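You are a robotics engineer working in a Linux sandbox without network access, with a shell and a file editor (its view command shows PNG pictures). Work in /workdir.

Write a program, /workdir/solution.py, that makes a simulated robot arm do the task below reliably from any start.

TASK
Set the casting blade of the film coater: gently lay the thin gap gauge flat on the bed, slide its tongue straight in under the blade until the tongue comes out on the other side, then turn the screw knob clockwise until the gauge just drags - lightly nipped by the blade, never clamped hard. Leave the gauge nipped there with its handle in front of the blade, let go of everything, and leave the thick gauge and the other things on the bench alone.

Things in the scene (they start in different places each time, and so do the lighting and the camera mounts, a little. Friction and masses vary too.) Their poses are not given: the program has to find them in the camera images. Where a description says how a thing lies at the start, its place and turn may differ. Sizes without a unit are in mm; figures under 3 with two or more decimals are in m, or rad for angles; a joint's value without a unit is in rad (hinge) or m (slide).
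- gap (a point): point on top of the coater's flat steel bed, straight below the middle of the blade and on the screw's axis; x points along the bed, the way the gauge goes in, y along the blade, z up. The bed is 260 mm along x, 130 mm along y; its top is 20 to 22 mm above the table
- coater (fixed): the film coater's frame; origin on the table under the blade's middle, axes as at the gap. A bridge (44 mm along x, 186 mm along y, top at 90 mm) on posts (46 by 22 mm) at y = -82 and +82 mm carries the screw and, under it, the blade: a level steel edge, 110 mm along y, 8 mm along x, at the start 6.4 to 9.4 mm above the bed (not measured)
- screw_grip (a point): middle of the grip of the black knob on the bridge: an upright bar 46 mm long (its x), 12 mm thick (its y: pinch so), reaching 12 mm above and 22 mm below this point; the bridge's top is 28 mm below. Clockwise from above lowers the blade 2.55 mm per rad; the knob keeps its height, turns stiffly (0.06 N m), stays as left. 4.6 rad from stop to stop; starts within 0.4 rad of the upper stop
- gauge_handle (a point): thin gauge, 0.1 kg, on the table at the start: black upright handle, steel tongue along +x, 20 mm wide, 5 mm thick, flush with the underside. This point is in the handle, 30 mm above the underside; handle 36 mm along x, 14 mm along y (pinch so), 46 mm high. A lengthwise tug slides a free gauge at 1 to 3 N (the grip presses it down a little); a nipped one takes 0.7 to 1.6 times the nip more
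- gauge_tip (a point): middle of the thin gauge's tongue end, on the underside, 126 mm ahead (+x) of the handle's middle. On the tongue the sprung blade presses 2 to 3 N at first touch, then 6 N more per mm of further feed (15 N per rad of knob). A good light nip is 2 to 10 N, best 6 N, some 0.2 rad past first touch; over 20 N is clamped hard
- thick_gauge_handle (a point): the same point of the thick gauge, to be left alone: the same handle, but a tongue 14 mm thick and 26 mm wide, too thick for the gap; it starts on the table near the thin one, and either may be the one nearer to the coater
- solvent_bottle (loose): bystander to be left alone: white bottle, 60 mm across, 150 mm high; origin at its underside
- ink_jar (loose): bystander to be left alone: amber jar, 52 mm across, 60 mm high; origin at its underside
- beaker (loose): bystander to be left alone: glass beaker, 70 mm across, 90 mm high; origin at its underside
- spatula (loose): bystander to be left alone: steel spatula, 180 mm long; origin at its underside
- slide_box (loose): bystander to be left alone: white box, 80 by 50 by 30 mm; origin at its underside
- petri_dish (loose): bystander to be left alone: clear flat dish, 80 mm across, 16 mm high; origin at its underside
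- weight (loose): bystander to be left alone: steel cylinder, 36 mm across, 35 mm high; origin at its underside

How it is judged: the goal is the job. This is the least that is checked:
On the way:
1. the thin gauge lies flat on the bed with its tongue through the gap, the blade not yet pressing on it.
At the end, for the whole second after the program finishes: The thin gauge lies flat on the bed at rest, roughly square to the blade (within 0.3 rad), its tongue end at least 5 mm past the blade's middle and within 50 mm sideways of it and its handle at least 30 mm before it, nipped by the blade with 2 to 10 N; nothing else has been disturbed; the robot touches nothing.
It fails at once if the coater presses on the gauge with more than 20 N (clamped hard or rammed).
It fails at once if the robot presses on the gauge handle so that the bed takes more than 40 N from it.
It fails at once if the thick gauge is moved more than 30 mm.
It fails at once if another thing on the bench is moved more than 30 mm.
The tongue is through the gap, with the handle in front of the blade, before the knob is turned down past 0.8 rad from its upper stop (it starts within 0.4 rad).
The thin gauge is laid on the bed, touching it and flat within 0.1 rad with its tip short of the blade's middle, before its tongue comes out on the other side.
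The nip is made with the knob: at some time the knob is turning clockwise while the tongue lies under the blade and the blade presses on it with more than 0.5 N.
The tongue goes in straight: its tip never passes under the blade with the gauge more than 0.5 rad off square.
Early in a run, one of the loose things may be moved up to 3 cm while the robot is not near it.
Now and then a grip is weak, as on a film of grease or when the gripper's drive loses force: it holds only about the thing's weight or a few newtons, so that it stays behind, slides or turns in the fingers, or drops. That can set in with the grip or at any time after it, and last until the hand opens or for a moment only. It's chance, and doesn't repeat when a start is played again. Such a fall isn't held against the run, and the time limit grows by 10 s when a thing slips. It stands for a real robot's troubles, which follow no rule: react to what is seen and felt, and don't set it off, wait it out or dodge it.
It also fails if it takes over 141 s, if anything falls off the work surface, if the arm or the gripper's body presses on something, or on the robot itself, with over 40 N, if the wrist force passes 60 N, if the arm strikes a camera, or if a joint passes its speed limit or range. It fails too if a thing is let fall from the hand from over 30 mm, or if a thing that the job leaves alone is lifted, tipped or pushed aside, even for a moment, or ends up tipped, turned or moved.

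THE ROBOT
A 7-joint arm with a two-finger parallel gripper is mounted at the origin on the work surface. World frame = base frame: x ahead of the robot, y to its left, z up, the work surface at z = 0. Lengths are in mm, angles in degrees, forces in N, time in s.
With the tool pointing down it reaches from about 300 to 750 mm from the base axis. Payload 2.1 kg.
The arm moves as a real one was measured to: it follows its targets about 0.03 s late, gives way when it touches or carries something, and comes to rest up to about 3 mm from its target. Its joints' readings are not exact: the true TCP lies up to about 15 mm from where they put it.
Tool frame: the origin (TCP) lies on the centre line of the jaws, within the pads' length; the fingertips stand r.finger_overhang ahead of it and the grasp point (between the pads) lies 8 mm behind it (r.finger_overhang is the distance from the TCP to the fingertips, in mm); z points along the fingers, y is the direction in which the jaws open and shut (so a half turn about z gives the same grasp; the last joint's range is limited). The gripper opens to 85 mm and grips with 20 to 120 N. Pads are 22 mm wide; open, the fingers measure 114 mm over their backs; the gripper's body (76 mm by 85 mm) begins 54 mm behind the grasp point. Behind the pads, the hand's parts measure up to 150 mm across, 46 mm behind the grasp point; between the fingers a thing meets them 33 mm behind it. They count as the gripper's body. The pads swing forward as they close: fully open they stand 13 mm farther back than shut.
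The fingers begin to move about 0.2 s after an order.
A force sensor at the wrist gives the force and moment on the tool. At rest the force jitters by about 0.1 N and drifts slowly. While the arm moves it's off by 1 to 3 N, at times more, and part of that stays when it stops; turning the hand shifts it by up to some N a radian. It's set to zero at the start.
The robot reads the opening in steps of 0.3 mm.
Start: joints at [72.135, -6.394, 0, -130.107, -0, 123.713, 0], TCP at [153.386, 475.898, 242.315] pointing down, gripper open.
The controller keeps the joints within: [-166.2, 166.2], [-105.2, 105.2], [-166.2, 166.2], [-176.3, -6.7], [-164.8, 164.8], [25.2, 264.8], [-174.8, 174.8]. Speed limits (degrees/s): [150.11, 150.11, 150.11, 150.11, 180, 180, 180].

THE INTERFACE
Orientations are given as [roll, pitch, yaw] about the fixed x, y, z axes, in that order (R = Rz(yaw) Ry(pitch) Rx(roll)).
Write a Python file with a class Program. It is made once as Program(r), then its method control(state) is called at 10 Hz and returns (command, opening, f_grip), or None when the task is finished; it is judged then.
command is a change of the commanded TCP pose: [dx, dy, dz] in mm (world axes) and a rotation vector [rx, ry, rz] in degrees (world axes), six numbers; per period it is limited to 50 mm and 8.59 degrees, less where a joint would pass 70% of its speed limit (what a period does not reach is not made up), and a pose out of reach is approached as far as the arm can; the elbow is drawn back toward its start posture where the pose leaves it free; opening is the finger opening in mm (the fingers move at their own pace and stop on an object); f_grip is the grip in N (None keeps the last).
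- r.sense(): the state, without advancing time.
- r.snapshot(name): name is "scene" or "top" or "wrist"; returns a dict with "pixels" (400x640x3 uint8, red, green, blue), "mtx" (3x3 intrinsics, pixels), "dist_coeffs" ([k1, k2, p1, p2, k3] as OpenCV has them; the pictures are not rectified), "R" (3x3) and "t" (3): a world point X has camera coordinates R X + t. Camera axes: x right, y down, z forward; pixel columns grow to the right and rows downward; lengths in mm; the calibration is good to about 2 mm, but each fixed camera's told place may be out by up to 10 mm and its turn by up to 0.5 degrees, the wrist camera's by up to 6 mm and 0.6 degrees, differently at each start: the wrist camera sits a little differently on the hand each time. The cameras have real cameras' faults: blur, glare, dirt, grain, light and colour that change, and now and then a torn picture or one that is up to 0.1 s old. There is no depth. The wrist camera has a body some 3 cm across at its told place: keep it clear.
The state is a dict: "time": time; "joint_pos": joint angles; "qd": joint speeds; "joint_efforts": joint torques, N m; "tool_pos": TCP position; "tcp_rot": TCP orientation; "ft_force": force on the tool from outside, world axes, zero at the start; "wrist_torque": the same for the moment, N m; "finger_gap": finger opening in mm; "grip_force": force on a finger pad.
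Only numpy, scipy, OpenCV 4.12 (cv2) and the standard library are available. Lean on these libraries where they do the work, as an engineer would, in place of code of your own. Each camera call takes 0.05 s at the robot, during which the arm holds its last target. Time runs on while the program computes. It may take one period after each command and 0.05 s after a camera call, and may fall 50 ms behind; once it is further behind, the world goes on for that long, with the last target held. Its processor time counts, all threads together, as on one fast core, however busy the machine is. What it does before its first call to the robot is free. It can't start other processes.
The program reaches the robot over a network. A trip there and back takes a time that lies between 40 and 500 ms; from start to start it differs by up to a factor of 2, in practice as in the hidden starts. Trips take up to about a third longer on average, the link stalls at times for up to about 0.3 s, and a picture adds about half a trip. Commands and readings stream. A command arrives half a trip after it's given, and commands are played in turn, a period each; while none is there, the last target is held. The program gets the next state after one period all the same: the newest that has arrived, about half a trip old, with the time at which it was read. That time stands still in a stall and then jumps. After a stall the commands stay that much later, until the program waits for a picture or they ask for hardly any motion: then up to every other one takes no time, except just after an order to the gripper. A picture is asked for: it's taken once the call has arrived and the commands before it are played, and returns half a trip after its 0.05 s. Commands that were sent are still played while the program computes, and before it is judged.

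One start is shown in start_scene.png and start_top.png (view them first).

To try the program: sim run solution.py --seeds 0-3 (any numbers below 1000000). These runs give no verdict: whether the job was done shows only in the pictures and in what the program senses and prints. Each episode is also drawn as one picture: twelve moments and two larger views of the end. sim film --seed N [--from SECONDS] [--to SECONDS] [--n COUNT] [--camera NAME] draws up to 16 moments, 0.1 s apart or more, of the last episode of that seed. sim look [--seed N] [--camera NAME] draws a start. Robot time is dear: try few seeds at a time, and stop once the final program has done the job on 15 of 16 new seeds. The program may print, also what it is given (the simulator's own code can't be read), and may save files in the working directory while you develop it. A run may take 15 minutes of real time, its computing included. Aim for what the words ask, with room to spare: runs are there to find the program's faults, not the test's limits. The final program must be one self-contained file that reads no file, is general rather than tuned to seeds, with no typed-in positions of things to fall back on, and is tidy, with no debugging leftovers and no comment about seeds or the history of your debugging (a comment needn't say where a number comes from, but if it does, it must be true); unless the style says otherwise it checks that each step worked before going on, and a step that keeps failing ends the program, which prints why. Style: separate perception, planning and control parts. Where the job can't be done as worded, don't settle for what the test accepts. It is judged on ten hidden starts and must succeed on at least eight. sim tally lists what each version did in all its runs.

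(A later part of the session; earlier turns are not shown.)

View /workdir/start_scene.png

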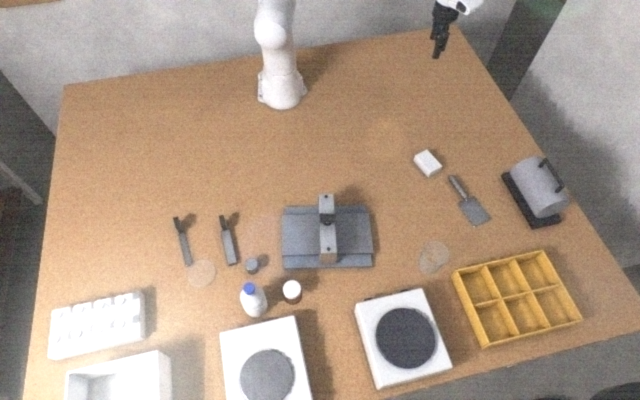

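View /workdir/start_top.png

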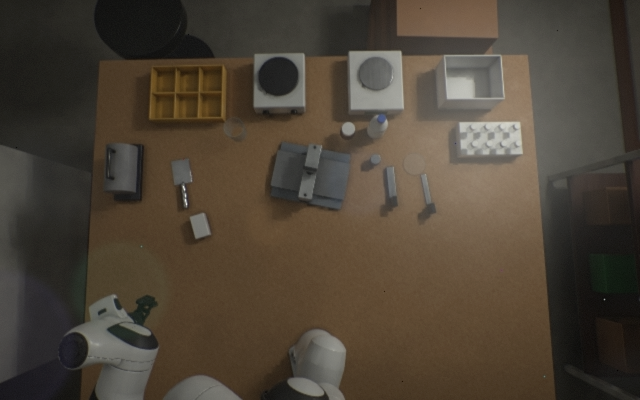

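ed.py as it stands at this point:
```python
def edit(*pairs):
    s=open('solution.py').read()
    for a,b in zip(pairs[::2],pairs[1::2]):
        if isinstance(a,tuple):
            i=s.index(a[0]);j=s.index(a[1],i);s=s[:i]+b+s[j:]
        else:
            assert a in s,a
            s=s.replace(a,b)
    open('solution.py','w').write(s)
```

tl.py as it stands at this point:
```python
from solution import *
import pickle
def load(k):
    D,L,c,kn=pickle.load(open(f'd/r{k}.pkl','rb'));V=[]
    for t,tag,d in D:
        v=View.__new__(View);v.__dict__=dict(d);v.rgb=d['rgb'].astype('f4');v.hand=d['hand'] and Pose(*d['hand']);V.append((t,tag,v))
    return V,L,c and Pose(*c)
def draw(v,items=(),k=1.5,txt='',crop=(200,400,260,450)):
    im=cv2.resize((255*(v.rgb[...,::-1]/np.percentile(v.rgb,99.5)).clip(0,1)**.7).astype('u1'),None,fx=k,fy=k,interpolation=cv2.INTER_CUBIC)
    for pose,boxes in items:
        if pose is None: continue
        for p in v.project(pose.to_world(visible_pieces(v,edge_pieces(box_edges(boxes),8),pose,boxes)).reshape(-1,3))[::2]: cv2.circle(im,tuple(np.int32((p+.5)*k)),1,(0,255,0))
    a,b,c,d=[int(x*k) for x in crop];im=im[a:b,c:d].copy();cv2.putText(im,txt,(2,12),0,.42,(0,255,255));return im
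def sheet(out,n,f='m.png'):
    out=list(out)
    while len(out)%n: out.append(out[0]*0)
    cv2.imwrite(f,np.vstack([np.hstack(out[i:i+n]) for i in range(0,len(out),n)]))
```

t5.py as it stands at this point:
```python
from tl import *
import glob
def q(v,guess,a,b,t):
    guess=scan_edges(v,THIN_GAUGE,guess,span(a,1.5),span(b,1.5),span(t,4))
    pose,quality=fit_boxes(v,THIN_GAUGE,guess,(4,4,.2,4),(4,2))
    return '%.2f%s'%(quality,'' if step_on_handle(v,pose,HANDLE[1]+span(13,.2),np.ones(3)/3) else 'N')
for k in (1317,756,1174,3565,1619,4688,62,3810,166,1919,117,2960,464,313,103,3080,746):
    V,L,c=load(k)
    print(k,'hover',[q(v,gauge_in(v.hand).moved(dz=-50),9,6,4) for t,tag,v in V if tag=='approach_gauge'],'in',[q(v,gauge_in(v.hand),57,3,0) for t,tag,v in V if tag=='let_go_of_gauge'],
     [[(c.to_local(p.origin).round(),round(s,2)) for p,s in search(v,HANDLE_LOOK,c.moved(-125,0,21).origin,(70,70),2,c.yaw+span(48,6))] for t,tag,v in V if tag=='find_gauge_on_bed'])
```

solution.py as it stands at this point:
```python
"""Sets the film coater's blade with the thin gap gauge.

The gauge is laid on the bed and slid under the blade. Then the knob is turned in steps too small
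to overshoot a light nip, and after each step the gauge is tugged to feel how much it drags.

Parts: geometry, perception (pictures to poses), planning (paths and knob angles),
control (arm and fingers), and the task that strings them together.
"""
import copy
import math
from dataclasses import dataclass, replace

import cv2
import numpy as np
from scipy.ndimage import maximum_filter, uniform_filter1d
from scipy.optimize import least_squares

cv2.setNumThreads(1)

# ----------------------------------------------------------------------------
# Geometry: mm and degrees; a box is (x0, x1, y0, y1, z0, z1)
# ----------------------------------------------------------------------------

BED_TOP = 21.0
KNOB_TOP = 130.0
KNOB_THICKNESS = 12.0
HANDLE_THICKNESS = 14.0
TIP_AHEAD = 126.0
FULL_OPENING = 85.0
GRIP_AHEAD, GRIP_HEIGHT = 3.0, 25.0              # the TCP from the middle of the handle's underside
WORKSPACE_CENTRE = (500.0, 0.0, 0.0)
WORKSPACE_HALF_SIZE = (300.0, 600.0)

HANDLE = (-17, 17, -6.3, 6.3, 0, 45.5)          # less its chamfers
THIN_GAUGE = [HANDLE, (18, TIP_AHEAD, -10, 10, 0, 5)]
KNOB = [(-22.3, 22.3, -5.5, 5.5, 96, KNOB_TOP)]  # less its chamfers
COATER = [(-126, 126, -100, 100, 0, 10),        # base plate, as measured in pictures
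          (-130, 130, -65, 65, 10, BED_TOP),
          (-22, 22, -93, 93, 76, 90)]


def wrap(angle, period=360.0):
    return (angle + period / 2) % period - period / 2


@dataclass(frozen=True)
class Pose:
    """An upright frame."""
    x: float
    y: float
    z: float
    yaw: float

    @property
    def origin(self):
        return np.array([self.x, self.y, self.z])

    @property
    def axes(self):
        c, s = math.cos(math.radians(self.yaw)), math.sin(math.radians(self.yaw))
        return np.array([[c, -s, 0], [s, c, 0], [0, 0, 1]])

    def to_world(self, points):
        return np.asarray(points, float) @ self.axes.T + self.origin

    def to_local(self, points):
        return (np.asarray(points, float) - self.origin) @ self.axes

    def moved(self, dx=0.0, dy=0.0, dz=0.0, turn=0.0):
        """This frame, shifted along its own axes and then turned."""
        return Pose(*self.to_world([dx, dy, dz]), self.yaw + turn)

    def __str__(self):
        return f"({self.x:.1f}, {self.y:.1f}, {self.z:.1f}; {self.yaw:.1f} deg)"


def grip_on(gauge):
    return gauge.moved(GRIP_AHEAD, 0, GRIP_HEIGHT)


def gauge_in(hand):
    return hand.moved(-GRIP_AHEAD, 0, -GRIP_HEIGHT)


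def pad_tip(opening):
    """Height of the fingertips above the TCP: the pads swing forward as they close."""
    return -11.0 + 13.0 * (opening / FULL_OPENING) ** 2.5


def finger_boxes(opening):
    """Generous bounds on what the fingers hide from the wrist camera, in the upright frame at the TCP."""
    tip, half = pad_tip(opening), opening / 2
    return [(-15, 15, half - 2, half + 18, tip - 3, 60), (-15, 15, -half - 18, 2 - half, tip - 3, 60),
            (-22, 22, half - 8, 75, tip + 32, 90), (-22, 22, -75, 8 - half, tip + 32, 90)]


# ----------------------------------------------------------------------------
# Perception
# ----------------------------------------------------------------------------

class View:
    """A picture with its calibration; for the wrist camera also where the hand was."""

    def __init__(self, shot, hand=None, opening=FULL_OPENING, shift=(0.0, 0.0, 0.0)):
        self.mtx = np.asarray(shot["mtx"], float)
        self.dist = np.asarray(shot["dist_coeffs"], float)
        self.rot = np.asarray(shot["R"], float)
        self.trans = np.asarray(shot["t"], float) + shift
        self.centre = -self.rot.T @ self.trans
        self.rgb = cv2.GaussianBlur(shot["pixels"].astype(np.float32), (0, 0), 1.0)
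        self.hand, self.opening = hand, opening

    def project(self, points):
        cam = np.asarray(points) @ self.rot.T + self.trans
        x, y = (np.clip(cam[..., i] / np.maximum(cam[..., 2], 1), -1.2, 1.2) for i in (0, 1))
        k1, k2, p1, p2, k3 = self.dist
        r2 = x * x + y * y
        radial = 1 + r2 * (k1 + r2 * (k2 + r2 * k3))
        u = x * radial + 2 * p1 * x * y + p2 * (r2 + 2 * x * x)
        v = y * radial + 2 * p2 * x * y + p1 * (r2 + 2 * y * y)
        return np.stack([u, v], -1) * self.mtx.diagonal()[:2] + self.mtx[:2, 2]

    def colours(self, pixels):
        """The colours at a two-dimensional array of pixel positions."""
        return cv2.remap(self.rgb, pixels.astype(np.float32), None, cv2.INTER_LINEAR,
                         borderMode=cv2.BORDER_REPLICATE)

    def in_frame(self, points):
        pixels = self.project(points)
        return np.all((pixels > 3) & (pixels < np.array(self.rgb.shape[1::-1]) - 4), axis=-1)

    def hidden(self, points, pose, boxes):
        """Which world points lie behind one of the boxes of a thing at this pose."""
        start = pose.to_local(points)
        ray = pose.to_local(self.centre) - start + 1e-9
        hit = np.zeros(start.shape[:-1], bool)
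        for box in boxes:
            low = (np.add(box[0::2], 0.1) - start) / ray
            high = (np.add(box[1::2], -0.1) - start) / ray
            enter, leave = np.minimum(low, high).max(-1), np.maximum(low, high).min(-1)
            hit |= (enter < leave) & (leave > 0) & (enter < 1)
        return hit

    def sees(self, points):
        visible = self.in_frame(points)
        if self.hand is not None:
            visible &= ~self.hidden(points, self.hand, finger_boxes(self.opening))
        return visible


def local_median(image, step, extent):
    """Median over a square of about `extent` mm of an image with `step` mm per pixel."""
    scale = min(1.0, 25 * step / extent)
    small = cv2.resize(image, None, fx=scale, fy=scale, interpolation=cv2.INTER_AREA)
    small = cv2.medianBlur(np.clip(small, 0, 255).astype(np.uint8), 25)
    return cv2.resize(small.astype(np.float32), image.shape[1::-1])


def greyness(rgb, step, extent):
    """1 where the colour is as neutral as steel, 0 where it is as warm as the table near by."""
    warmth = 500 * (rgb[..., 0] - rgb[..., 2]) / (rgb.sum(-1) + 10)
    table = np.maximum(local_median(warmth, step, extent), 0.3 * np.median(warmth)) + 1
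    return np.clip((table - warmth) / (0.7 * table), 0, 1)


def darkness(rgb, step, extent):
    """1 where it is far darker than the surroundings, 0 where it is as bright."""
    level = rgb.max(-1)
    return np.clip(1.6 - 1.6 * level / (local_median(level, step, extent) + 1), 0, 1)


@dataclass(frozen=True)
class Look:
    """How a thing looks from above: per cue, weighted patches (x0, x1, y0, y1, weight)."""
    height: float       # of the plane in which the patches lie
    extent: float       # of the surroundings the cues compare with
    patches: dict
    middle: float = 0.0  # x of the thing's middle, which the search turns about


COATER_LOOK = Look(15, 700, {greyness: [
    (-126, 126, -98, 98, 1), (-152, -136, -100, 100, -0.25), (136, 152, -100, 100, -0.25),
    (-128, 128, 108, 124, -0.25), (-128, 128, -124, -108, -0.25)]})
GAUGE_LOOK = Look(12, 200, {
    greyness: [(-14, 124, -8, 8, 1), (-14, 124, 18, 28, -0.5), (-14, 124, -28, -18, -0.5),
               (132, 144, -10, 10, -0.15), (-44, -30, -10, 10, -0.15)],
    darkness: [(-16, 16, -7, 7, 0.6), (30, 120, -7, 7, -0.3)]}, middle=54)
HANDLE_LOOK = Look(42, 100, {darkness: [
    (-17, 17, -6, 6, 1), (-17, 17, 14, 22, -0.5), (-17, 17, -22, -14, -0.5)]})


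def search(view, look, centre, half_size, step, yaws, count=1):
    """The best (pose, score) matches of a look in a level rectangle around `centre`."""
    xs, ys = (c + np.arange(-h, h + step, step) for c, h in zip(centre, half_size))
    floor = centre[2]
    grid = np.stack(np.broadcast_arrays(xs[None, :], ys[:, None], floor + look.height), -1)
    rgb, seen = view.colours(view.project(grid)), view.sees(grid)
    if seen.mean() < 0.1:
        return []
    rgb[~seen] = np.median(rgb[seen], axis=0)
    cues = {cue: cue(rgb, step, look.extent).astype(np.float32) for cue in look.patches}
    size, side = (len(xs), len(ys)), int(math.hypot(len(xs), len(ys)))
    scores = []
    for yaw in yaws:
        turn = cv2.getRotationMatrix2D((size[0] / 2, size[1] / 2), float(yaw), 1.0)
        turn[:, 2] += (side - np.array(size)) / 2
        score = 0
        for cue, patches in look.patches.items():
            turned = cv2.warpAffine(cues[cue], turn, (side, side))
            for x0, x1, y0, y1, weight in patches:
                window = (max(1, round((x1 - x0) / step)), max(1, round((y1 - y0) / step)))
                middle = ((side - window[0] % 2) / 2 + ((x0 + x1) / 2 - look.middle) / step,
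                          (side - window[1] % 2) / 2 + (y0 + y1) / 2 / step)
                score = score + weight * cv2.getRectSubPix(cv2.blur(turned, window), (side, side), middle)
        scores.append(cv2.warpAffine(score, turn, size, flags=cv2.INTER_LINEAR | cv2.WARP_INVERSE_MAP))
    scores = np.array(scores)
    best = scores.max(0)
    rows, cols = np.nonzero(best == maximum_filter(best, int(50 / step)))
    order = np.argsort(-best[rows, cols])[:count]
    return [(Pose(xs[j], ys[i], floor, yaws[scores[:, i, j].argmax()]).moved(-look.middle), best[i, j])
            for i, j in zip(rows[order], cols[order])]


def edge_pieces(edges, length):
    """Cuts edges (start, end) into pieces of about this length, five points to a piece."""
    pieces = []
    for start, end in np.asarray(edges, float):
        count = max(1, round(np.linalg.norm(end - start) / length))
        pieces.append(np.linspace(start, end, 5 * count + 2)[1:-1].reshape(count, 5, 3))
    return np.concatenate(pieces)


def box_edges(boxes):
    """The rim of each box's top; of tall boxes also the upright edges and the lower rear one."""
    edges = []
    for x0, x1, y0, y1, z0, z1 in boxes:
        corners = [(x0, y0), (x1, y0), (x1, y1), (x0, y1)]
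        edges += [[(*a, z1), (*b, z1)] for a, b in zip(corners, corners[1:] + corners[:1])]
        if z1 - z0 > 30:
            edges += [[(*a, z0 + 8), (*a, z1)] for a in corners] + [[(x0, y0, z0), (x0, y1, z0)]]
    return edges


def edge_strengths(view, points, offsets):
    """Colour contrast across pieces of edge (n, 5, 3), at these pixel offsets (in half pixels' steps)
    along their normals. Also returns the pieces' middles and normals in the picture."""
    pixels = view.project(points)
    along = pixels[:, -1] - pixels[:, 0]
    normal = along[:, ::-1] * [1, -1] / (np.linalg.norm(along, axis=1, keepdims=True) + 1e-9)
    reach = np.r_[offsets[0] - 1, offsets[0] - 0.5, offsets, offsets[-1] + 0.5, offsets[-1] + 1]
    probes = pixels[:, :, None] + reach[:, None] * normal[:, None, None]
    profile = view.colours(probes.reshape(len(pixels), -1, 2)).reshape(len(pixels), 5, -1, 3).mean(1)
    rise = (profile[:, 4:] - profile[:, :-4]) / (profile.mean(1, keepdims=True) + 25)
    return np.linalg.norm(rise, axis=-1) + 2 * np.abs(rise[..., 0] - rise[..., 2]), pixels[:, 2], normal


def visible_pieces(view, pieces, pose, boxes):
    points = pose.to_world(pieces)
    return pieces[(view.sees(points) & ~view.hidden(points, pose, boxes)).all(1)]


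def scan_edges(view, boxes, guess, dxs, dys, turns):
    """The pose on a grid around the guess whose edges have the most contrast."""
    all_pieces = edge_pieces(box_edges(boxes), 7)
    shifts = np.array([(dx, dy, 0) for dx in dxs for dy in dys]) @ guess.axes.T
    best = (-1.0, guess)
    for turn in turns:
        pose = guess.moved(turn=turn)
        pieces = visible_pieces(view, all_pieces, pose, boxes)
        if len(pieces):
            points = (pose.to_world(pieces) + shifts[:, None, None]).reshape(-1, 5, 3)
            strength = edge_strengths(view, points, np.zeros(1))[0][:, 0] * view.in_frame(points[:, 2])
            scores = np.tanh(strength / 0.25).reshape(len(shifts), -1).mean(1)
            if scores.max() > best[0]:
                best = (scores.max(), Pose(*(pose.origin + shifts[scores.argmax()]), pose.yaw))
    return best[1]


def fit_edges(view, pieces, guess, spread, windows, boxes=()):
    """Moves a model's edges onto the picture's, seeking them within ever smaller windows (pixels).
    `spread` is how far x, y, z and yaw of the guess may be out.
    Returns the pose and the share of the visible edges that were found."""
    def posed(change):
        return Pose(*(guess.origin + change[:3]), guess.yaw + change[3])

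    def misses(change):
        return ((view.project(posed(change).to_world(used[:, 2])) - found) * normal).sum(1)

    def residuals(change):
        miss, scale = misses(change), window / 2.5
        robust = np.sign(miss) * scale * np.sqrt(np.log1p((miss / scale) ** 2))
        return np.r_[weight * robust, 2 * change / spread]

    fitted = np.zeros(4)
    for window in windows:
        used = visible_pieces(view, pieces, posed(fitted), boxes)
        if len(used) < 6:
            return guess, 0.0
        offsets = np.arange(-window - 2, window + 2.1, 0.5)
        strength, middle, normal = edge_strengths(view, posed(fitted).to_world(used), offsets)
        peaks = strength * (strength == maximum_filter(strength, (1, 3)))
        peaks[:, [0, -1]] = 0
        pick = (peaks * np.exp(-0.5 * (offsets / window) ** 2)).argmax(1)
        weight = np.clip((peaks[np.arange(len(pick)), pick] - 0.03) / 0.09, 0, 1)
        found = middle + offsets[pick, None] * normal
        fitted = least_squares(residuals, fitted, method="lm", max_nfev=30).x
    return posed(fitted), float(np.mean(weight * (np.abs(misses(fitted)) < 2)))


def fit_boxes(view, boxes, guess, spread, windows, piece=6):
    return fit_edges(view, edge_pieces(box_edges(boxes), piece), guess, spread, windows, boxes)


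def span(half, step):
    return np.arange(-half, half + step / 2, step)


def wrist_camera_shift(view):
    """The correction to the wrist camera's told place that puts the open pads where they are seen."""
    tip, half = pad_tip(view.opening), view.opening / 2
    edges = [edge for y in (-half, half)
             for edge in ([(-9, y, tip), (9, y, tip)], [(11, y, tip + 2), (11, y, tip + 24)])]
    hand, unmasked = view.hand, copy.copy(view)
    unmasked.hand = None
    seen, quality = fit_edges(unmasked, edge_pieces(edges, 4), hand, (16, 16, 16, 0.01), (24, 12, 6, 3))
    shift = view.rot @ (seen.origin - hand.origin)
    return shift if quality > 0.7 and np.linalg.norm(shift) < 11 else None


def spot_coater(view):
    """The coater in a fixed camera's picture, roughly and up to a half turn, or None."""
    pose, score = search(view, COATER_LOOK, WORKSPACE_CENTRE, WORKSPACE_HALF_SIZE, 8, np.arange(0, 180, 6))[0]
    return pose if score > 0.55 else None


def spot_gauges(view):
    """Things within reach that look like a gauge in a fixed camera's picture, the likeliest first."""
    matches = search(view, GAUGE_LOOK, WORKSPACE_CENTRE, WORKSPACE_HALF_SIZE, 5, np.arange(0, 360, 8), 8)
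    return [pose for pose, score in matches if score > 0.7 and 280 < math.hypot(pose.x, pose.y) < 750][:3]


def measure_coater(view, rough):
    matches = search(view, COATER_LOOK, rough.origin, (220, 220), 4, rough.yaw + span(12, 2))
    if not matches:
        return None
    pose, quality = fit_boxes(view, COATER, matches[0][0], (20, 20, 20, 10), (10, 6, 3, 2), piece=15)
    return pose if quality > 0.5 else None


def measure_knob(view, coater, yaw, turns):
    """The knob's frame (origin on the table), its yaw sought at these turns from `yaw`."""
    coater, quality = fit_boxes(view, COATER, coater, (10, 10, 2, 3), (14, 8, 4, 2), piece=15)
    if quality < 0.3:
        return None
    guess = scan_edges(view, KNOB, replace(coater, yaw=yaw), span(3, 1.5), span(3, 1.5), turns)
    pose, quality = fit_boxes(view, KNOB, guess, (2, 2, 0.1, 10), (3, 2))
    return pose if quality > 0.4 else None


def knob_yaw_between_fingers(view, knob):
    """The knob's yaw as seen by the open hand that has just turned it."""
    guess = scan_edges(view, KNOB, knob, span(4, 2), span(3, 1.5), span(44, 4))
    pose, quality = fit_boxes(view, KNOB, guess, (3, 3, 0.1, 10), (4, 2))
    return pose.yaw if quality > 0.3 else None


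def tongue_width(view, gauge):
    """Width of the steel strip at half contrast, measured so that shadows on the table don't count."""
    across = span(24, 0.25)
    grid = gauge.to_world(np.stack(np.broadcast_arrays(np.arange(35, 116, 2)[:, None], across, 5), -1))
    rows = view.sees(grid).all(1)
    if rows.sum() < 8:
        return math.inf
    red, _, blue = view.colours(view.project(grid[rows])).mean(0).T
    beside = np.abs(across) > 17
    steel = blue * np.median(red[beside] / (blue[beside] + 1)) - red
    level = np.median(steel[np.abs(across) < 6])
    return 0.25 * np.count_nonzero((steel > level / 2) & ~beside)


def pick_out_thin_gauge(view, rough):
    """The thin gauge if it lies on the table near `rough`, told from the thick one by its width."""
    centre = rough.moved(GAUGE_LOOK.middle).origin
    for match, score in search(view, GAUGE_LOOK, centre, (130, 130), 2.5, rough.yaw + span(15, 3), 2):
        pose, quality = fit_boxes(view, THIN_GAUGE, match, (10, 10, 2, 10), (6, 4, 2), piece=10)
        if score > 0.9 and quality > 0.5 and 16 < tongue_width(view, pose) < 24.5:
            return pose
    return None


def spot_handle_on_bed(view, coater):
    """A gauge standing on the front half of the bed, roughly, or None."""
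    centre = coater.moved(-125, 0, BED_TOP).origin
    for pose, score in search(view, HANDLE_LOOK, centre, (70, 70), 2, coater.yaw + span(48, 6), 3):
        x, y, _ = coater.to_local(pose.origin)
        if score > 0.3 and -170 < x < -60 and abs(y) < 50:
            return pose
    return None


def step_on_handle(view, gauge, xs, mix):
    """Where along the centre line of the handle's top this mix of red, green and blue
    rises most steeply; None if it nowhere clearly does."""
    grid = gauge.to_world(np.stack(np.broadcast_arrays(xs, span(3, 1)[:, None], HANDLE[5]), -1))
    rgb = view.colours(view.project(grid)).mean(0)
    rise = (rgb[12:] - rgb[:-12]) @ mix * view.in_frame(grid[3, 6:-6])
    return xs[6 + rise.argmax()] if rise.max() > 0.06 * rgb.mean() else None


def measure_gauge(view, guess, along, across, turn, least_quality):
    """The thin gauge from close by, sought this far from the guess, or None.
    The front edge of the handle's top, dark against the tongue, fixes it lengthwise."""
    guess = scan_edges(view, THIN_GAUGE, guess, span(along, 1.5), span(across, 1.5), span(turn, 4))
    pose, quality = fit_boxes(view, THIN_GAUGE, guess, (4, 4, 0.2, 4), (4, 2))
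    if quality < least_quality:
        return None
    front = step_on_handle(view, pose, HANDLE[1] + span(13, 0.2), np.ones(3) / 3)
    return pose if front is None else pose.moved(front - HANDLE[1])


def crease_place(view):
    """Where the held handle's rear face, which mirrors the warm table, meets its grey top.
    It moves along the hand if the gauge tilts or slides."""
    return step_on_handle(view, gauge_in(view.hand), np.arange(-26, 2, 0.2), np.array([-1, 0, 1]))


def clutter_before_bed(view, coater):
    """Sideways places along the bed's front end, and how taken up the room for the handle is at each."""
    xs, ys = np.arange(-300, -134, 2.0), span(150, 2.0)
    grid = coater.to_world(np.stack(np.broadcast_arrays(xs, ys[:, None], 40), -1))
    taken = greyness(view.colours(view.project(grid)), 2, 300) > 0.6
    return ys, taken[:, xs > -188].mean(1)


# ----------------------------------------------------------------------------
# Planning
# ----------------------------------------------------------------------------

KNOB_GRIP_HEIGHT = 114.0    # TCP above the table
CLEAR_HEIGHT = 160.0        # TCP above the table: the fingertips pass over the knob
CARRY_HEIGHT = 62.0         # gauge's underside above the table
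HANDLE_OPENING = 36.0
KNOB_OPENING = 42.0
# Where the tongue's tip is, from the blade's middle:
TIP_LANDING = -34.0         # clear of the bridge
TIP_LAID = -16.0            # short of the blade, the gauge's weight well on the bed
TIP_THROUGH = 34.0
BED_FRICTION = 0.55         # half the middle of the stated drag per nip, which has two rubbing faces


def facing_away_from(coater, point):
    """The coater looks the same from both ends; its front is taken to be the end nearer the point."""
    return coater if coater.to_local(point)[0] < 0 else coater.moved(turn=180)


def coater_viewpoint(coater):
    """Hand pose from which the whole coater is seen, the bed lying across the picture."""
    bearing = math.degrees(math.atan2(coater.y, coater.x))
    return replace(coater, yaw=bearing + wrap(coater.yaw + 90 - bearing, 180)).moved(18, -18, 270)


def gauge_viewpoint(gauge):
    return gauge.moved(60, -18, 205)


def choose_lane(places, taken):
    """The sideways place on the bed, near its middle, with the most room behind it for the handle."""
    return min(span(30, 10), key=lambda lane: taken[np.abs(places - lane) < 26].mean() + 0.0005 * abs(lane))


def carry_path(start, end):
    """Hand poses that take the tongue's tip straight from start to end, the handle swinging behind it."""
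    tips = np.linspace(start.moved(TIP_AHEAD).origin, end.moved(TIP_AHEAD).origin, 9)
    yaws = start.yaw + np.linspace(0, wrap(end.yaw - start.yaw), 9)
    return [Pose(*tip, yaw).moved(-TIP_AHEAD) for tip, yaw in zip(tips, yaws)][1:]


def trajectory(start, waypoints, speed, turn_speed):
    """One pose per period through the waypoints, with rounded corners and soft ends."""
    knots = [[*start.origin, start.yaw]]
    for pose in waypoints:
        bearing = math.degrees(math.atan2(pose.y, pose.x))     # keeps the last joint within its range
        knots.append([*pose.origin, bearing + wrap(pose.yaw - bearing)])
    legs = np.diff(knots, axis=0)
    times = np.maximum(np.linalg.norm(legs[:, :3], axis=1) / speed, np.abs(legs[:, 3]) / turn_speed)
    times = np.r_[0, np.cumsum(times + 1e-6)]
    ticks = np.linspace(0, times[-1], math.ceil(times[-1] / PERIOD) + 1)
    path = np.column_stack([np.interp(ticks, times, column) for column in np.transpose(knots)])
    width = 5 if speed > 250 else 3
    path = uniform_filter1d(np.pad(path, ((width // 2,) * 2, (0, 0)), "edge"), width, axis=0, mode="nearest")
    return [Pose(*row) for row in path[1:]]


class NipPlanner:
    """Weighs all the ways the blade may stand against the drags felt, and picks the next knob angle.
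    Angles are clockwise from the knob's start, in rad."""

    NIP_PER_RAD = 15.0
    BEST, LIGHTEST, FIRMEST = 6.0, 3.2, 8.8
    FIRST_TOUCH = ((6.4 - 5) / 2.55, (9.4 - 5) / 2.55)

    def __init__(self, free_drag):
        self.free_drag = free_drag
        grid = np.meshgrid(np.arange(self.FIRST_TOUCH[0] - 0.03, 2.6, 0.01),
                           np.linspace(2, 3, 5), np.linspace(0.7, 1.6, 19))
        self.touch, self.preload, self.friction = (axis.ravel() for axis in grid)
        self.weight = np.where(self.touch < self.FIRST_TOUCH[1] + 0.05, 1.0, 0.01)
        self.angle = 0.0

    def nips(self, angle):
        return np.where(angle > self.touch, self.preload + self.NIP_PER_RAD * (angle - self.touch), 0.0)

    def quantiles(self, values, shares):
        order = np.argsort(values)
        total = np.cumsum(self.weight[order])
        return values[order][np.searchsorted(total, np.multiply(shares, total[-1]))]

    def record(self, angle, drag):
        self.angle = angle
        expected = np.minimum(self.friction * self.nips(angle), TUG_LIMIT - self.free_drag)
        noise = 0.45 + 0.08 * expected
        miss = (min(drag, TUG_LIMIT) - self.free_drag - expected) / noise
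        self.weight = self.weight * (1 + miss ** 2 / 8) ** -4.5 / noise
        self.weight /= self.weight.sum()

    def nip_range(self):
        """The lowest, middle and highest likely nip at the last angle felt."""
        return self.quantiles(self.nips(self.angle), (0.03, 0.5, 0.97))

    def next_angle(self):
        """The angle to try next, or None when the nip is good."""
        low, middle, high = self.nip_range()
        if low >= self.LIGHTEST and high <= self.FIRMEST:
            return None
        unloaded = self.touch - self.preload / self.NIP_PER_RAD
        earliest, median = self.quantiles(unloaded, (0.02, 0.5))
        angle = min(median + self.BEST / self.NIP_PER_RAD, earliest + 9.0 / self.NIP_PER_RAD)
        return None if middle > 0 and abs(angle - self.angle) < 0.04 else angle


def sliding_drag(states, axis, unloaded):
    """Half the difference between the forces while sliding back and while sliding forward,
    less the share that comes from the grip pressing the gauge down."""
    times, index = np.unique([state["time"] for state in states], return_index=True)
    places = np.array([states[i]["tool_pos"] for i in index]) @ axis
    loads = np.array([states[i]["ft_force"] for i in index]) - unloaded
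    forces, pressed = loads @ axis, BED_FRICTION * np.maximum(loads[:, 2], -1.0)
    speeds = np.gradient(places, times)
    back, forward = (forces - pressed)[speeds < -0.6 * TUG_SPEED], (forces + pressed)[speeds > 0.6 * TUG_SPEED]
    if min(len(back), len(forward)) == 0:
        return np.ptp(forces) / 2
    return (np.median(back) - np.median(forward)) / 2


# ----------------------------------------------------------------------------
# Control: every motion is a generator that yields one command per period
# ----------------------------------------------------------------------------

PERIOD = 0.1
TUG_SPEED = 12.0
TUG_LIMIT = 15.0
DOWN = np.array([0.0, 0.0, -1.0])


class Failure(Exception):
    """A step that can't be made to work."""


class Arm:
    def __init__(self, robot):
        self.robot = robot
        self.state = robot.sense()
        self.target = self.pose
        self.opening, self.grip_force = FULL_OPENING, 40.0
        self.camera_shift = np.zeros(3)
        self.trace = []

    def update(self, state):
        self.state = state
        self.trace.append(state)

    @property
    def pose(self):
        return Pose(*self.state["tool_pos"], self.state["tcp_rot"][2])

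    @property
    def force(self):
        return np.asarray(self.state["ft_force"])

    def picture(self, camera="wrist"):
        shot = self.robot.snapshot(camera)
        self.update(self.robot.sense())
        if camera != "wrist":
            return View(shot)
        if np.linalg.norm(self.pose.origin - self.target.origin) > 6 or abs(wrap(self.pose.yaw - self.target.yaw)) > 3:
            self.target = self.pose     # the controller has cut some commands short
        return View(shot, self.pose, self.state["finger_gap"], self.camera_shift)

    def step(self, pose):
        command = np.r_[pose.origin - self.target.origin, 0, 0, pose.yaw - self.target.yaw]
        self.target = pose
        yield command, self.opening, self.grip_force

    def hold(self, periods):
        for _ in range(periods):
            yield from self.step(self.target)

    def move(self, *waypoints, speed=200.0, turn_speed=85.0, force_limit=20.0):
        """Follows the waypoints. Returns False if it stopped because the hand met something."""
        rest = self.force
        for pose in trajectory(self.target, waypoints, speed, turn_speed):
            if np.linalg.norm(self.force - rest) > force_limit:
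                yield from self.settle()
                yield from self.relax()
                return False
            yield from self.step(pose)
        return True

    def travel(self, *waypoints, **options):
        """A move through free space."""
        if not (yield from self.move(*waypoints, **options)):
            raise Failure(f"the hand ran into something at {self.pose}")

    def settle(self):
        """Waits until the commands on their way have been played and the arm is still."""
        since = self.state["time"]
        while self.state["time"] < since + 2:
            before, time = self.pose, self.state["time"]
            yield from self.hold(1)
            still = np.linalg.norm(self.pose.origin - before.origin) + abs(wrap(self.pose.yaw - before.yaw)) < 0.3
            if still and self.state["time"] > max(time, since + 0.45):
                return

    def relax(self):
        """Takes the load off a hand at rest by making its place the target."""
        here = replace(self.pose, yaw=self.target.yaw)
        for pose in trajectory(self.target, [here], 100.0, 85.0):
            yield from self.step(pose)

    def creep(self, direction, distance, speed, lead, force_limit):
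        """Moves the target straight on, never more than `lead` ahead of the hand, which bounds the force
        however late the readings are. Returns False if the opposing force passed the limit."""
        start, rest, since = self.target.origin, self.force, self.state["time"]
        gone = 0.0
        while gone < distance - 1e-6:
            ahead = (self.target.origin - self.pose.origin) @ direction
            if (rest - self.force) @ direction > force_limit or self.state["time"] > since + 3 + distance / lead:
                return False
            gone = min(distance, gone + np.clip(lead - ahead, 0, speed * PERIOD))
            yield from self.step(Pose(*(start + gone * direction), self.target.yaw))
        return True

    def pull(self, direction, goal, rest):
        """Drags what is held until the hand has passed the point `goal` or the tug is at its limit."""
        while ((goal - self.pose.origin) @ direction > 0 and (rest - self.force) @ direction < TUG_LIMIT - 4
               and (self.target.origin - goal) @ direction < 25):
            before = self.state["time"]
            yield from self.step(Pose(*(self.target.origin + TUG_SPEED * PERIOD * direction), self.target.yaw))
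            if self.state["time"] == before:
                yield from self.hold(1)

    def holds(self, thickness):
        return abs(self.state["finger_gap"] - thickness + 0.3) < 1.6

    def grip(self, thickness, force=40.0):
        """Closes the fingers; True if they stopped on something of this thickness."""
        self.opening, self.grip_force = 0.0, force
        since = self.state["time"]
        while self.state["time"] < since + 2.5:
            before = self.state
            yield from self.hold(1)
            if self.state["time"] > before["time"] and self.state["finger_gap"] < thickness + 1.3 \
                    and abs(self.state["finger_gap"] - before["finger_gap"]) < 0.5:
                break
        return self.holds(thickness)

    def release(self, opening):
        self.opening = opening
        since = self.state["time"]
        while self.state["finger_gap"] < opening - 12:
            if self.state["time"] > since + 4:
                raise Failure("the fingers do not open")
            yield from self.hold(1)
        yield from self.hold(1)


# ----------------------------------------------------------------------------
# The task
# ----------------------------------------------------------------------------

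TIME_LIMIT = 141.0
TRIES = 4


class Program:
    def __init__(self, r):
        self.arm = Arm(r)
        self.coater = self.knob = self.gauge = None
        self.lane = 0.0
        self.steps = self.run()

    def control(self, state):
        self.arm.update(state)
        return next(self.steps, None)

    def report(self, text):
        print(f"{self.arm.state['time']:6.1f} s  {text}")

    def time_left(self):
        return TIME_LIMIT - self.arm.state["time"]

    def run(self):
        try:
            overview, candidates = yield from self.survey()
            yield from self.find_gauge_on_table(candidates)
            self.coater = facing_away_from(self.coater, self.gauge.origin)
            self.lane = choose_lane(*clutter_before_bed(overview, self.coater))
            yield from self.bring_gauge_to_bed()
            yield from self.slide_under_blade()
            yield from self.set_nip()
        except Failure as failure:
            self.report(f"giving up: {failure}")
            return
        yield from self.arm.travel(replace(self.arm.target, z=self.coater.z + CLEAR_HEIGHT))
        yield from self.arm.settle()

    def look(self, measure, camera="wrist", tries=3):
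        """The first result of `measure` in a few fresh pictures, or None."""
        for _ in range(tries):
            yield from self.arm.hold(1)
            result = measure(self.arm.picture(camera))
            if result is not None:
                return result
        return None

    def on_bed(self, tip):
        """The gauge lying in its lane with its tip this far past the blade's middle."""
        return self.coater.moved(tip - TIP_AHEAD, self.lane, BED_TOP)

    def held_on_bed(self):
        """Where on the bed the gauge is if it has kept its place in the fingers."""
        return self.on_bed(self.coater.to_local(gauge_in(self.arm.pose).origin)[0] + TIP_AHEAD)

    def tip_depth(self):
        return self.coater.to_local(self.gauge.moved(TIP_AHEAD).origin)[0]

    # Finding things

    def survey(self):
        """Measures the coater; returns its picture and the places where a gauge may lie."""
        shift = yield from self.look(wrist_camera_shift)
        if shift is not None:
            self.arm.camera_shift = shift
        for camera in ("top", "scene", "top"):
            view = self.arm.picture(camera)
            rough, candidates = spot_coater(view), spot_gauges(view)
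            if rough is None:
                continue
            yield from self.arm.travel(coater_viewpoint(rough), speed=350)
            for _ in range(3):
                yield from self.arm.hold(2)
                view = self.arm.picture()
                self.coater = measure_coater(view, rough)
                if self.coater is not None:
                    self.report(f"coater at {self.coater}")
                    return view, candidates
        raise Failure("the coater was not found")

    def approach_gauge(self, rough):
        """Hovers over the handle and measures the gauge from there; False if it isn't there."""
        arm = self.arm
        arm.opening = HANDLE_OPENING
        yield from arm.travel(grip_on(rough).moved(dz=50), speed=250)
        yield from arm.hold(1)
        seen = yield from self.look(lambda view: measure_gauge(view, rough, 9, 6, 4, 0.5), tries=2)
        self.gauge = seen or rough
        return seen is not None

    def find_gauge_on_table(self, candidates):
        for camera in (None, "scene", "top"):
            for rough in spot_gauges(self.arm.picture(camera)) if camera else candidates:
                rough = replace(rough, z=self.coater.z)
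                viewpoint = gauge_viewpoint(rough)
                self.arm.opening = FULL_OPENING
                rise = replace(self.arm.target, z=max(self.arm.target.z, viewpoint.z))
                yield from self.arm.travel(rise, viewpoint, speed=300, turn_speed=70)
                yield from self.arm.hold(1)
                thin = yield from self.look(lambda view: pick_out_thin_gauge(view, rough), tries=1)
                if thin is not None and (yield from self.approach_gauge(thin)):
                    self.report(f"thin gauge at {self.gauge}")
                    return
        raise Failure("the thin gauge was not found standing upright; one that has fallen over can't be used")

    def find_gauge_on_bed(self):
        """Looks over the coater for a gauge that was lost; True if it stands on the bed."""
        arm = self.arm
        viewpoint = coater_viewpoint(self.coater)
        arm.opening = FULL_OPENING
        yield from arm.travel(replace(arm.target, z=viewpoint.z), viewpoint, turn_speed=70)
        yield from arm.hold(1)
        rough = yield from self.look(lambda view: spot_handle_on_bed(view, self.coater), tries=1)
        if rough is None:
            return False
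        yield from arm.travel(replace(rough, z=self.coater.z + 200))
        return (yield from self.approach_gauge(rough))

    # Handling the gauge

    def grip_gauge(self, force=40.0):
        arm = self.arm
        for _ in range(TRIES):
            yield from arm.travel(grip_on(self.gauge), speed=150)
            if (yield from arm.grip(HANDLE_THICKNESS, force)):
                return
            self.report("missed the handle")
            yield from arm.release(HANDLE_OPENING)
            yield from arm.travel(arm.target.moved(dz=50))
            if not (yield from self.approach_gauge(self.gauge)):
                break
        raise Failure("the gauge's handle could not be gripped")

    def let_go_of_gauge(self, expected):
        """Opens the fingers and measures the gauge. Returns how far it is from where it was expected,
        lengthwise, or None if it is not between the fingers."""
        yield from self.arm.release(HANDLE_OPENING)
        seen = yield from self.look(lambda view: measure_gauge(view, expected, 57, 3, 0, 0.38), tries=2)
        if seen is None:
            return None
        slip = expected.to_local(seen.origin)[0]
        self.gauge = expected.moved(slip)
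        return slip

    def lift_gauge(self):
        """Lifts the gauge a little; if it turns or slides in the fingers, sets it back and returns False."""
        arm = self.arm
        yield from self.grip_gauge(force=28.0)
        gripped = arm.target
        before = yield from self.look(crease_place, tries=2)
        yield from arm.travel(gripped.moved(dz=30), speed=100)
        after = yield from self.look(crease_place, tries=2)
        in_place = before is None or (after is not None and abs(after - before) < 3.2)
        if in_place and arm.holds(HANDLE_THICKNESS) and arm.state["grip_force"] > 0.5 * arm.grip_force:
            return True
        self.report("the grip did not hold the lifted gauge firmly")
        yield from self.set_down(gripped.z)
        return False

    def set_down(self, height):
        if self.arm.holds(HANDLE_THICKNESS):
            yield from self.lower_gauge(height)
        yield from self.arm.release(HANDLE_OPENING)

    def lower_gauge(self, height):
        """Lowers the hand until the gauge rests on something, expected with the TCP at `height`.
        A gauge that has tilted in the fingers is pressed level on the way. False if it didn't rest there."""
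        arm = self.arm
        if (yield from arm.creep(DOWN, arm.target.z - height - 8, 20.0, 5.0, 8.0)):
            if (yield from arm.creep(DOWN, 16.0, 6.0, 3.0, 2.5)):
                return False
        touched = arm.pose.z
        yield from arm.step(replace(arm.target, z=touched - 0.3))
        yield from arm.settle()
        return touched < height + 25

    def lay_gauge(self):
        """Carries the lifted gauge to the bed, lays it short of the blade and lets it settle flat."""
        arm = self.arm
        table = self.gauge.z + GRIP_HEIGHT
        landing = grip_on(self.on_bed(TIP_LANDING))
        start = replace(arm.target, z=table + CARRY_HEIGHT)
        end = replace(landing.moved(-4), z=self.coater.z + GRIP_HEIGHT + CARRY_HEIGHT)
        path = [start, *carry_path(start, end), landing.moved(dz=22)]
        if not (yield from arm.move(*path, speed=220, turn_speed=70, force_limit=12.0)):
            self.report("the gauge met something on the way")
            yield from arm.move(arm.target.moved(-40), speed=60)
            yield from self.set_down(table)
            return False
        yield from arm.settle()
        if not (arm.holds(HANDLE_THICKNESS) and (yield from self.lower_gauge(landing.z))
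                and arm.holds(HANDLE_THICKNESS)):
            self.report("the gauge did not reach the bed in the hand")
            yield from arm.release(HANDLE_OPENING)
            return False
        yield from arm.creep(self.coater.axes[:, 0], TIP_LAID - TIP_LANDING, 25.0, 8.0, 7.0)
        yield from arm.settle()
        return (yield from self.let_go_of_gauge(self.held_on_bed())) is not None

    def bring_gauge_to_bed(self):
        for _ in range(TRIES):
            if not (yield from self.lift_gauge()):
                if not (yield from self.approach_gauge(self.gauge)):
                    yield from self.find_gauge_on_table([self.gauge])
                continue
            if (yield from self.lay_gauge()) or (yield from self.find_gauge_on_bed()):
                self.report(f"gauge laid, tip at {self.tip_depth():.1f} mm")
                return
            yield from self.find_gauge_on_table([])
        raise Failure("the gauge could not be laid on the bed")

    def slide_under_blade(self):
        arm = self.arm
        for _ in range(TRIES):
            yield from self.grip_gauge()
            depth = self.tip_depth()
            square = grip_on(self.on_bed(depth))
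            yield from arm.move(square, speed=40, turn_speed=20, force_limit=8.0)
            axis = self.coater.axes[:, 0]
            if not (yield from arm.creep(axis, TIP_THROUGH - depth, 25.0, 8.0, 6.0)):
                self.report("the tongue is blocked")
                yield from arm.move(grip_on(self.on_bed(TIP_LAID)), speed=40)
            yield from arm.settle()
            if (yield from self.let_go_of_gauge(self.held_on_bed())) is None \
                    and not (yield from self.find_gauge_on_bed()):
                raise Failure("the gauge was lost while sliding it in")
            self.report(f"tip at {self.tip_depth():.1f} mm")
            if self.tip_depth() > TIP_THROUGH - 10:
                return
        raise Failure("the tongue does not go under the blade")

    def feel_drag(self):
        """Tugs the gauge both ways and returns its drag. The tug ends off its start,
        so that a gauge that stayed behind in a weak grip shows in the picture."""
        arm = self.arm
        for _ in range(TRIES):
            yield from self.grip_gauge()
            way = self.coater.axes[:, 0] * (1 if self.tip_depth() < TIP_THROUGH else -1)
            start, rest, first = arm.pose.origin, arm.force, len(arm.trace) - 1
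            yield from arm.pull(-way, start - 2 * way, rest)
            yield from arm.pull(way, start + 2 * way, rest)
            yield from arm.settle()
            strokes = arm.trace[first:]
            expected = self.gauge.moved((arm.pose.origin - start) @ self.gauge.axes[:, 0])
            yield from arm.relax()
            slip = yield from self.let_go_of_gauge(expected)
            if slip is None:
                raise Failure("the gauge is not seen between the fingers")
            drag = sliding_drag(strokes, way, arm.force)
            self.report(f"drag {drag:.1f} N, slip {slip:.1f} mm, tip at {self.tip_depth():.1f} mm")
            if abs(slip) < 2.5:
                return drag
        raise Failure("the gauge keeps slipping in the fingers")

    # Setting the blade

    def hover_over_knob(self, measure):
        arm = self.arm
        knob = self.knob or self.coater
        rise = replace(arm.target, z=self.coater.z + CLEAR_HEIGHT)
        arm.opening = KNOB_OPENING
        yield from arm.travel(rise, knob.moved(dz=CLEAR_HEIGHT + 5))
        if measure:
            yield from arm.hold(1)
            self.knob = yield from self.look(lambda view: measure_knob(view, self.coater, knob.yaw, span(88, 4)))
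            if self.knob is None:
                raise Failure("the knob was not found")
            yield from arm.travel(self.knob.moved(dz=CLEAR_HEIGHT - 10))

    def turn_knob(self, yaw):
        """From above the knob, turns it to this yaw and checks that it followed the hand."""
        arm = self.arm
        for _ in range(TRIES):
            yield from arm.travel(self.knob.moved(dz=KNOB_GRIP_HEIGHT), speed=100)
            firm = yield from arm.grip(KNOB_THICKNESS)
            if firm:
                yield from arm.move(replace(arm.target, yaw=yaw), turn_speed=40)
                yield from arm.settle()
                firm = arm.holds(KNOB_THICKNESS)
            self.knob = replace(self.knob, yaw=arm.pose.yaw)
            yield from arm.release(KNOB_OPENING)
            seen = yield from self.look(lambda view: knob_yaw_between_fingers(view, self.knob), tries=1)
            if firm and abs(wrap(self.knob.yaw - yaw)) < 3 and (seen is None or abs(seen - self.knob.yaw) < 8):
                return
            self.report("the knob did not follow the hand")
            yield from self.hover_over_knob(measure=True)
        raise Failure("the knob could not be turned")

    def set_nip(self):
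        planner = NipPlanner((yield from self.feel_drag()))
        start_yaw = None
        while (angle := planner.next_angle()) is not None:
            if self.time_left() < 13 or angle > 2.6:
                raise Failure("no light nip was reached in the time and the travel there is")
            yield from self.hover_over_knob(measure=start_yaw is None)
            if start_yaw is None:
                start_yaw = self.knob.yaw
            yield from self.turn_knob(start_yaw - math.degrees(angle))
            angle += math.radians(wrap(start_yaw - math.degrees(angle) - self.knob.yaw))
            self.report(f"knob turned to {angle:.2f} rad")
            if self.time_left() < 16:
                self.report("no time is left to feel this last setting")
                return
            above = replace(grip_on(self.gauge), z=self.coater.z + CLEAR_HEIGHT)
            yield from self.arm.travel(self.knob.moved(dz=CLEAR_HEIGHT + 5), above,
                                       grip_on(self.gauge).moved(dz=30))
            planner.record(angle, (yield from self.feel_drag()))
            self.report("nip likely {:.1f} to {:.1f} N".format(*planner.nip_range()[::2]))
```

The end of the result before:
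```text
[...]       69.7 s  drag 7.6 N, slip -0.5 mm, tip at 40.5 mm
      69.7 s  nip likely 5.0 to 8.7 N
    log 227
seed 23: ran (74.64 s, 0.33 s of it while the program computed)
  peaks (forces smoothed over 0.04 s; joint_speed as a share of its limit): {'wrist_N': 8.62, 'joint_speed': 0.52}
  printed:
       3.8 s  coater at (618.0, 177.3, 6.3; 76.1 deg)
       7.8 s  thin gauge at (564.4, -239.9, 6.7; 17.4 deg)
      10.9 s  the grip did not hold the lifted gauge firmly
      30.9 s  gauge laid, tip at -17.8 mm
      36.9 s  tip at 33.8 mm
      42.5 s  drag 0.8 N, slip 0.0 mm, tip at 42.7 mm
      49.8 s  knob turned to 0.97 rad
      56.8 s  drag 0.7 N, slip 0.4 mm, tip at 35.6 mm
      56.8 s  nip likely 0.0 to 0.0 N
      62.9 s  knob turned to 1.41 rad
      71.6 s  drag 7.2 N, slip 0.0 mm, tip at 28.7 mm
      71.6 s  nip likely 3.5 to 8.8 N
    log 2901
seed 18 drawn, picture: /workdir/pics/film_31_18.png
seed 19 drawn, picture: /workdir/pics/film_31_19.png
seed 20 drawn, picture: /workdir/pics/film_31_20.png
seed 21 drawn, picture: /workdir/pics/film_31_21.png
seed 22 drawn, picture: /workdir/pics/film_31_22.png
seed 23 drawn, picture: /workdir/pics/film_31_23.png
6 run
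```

```bash
cd /workdir; python3 - <<'E'
from ed import edit
edit('def look(self, measure, camera="wrist", tries=3):','def look(self, measure, tries=3):',"self.arm.picture(camera))\n            if result","self.arm.picture())\n            if result",
"in a few fresh pictures","in a few fresh wrist pictures",
("GRIP_AHEAD, GRIP_HEIGHT = 3.0","def wrap("),'''GRIP_AHEAD, GRIP_HEIGHT = 3.0, 25.0     # the TCP from the middle of the handle's underside
WORKSPACE_CENTRE = (500.0, 0.0, 0.0)    # the part of the table that is searched
WORKSPACE_HALF_SIZE = (300.0, 600.0)

# Handle and knob are a little under size, as their rounded edges make them look.
HANDLE = (-17, 17, -6.3, 6.3, 0, 45.5)
THIN_GAUGE = [HANDLE, (18, TIP_AHEAD, -10, 10, 0, 5)]
KNOB = [(-22.3, 22.3, -5.5, 5.5, 96, KNOB_TOP)]
COATER = [(-126, 126, -100, 100, 0, 10),        # base plate, estimated from pictures
          (-130, 130, -65, 65, 10, BED_TOP),    # bed
          (-22, 22, -93, 93, 76, 90)]           # bridge


def span(half, step):
    return np.arange(-half, half + step / 2, step)


''',
'''def span(half, step):
    return np.arange(-half, half + step / 2, step)


def wrist_camera''','def wrist_camera',
'''PERIOD = 0.1
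TUG_SPEED = 12.0
TUG_LIMIT = 15.0
''','',
"KNOB_GRIP_HEIGHT = 114.0 ","PERIOD = 0.1                # s\nTUG_SPEED = 12.0            # mm/s\nTUG_LIMIT = 15.0            # N: about the most a tug pulls\nKNOB_GRIP_HEIGHT = 114.0 ",
"(in half pixels' steps)","(half a pixel apart)",
"""            if self.time_left() < 13 or angle > 2.6:
                raise Failure("no light nip was reached in the time and the travel there is")
""","""            if angle > 2.4:
                raise Failure("the blade does not reach the tongue")
            if self.time_left() < 13:
                raise Failure("no time is left for another turn of the knob")
""",
"""            if (yield from self.let_go_of_gauge(self.held_on_bed())) is None \\
                    and not (yield from self.find_gauge_on_bed()):
""","""            slip = yield from self.let_go_of_gauge(self.held_on_bed())
            if slip is None and not (yield from self.find_gauge_on_bed()):
""",
"""            if self.state["time"] > before["time"] and self.state["finger_gap"] < thickness + 1.3 \\
                    and abs(self.state["finger_gap"] - before["finger_gap"]) < 0.5:
""","""            gap, fresh = self.state["finger_gap"], self.state["time"] > before["time"]
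            if fresh and gap < thickness + 1.3 and abs(gap - before["finger_gap"]) < 0.5:
""",
"        for camera in (None, \"scene\", \"top\"):","        \"\"\"Visits the candidates, then what fresh pictures suggest, and stops above the thin gauge.\"\"\"\n        for camera in (None, \"scene\", \"top\"):",
"""        planner = NipPlanner((yield""","""        \"\"\"Turns and tugs in turn until the drag speaks for a light nip.\"\"\"
        planner = NipPlanner((yield""",
"        yield from self.arm.settle()\n\n    def look","        yield from self.arm.settle()\n        self.report(\"finished\")\n\n    def look",
"""        except Failure as failure:
            self.report(f"giving up: {failure}")
            return
        yield from self.arm.travel(replace(self.arm.target, z=self.coater.z + CLEAR_HEIGHT))
        yield from self.arm.settle()
        self.report("finished")
""","""            yield from self.arm.travel(replace(self.arm.target, z=self.coater.z + CLEAR_HEIGHT))
            yield from self.arm.settle()
            self.report("finished")
        except Failure as failure:
            self.report(f"giving up: {failure}")
""")
E
cat > t5.py <<'E'
from tl import *
for k in (915,2038,4019,1368,227,2901):
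    V,L,c=load(k)
    print(k,[(round(float(crease_place(v) or 0),1),round([l for l in L if l[1]['time']>=t][0][1]['grip_force'])) for t,tag,v in V if tag=='lift_gauge'])
E
python3 t5.py
cat > inj.py <<'E'


_Q=Program
class Program(_Q):
    a=b=0
    def control(s,st):
        g=s.steps;n=[]
        while g is not None: n.append(g.gi_code.co_name);g=g.gi_yieldfrom
        if 'lay_gauge' in n and 'settle' in n and s.a<4:
            s.a+=1
            if s.a==3: s.arm.opening=36.;print('inject drop')
        if 'turn_knob' in n and s.arm.opening==0 and 'move' in n and s.b<6:
            s.b+=1
            if s.b==5: s.arm.opening=30.;print('inject knob')
        return super().control(st)
E
cat solution.py log.py inj.py > devi.py; sim run devi.py --seeds 24-25
```

```text
915 [(-18.4, 31), (-17.4, 31)]
2038 [(-18.0, 31), (-17.6, 30)]
4019 [(-18.2, 31), (-17.6, 31)]
1368 [(-18.2, 29), (-16.6, 35)]
227 [(-17.2, 3), (-21.2, 3), (-18.6, 31), (-17.6, 31)]
2901 [(-18.6, 3), (-22.2, 3), (-19.2, 31), (-18.8, 31)]
seed 24: ran (58.87 s, 0.37 s of it while the program computed)
  peaks (forces smoothed over 0.04 s; joint_speed as a share of its limit): {'wrist_N': 10.89, 'joint_speed': 0.55}
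  printed:
       3.4 s  coater at (508.6, 156.1, 6.3; 91.1 deg)
       9.8 s  thin gauge at (502.1, -210.2, 6.6; 20.1 deg)
    inject drop
      15.5 s  the gauge did not reach the bed in the hand
      21.8 s  gauge laid, tip at -33.6 mm
      29.1 s  tip at 34.1 mm
      34.1 s  drag 0.8 N, slip -0.0 mm, tip at 27.7 mm
    inject knob
      41.2 s  the knob did not follow the hand
      47.4 s  knob turned to 0.97 rad
      55.9 s  drag 6.1 N, slip 0.0 mm, tip at 35.5 mm
      55.9 s  nip likely 3.0 to 8.4 N
      57.3 s  finished
    log 128
seed 25: ran (85.63 s, 0.55 s of it while the program computed)
  peaks (forces smoothed over 0.04 s; joint_speed as a share of its limit): {'wrist_N': 11.4, 'joint_speed': 0.55}
  printed:
       3.8 s  coater at (439.3, 122.2, 4.8; 85.9 deg)
      10.1 s  thin gauge at (436.8, -447.9, 5.1; 350.2 deg)
    inject drop
      17.1 s  the gauge did not reach the bed in the hand
      23.5 s  gauge laid, tip at -34.0 mm
      32.4 s  tip at 34.8 mm
      38.3 s  drag 0.7 N, slip 0.3 mm, tip at 26.8 mm
    inject knob
      46.1 s  the knob did not follow the hand
      53.0 s  knob turned to 0.97 rad
      61.3 s  drag 5.0 N, slip -0.0 mm, tip at 34.4 mm
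      61.3 s  nip likely 2.6 to 7.5 N
      67.6 s  knob turned to 1.05 rad
      75.6 s  drag 2.4 N, slip 7.6 mm, tip at 34.2 mm
      82.4 s  drag 6.2 N, slip 0.2 mm, tip at 26.5 mm
      82.4 s  nip likely 3.8 to 8.3 N
      83.9 s  finished
    log 721
seed 24 drawn, picture: /workdir/pics/film_33_24.png
seed 25 drawn, picture: /workdir/pics/film_33_25.png
2 run
```

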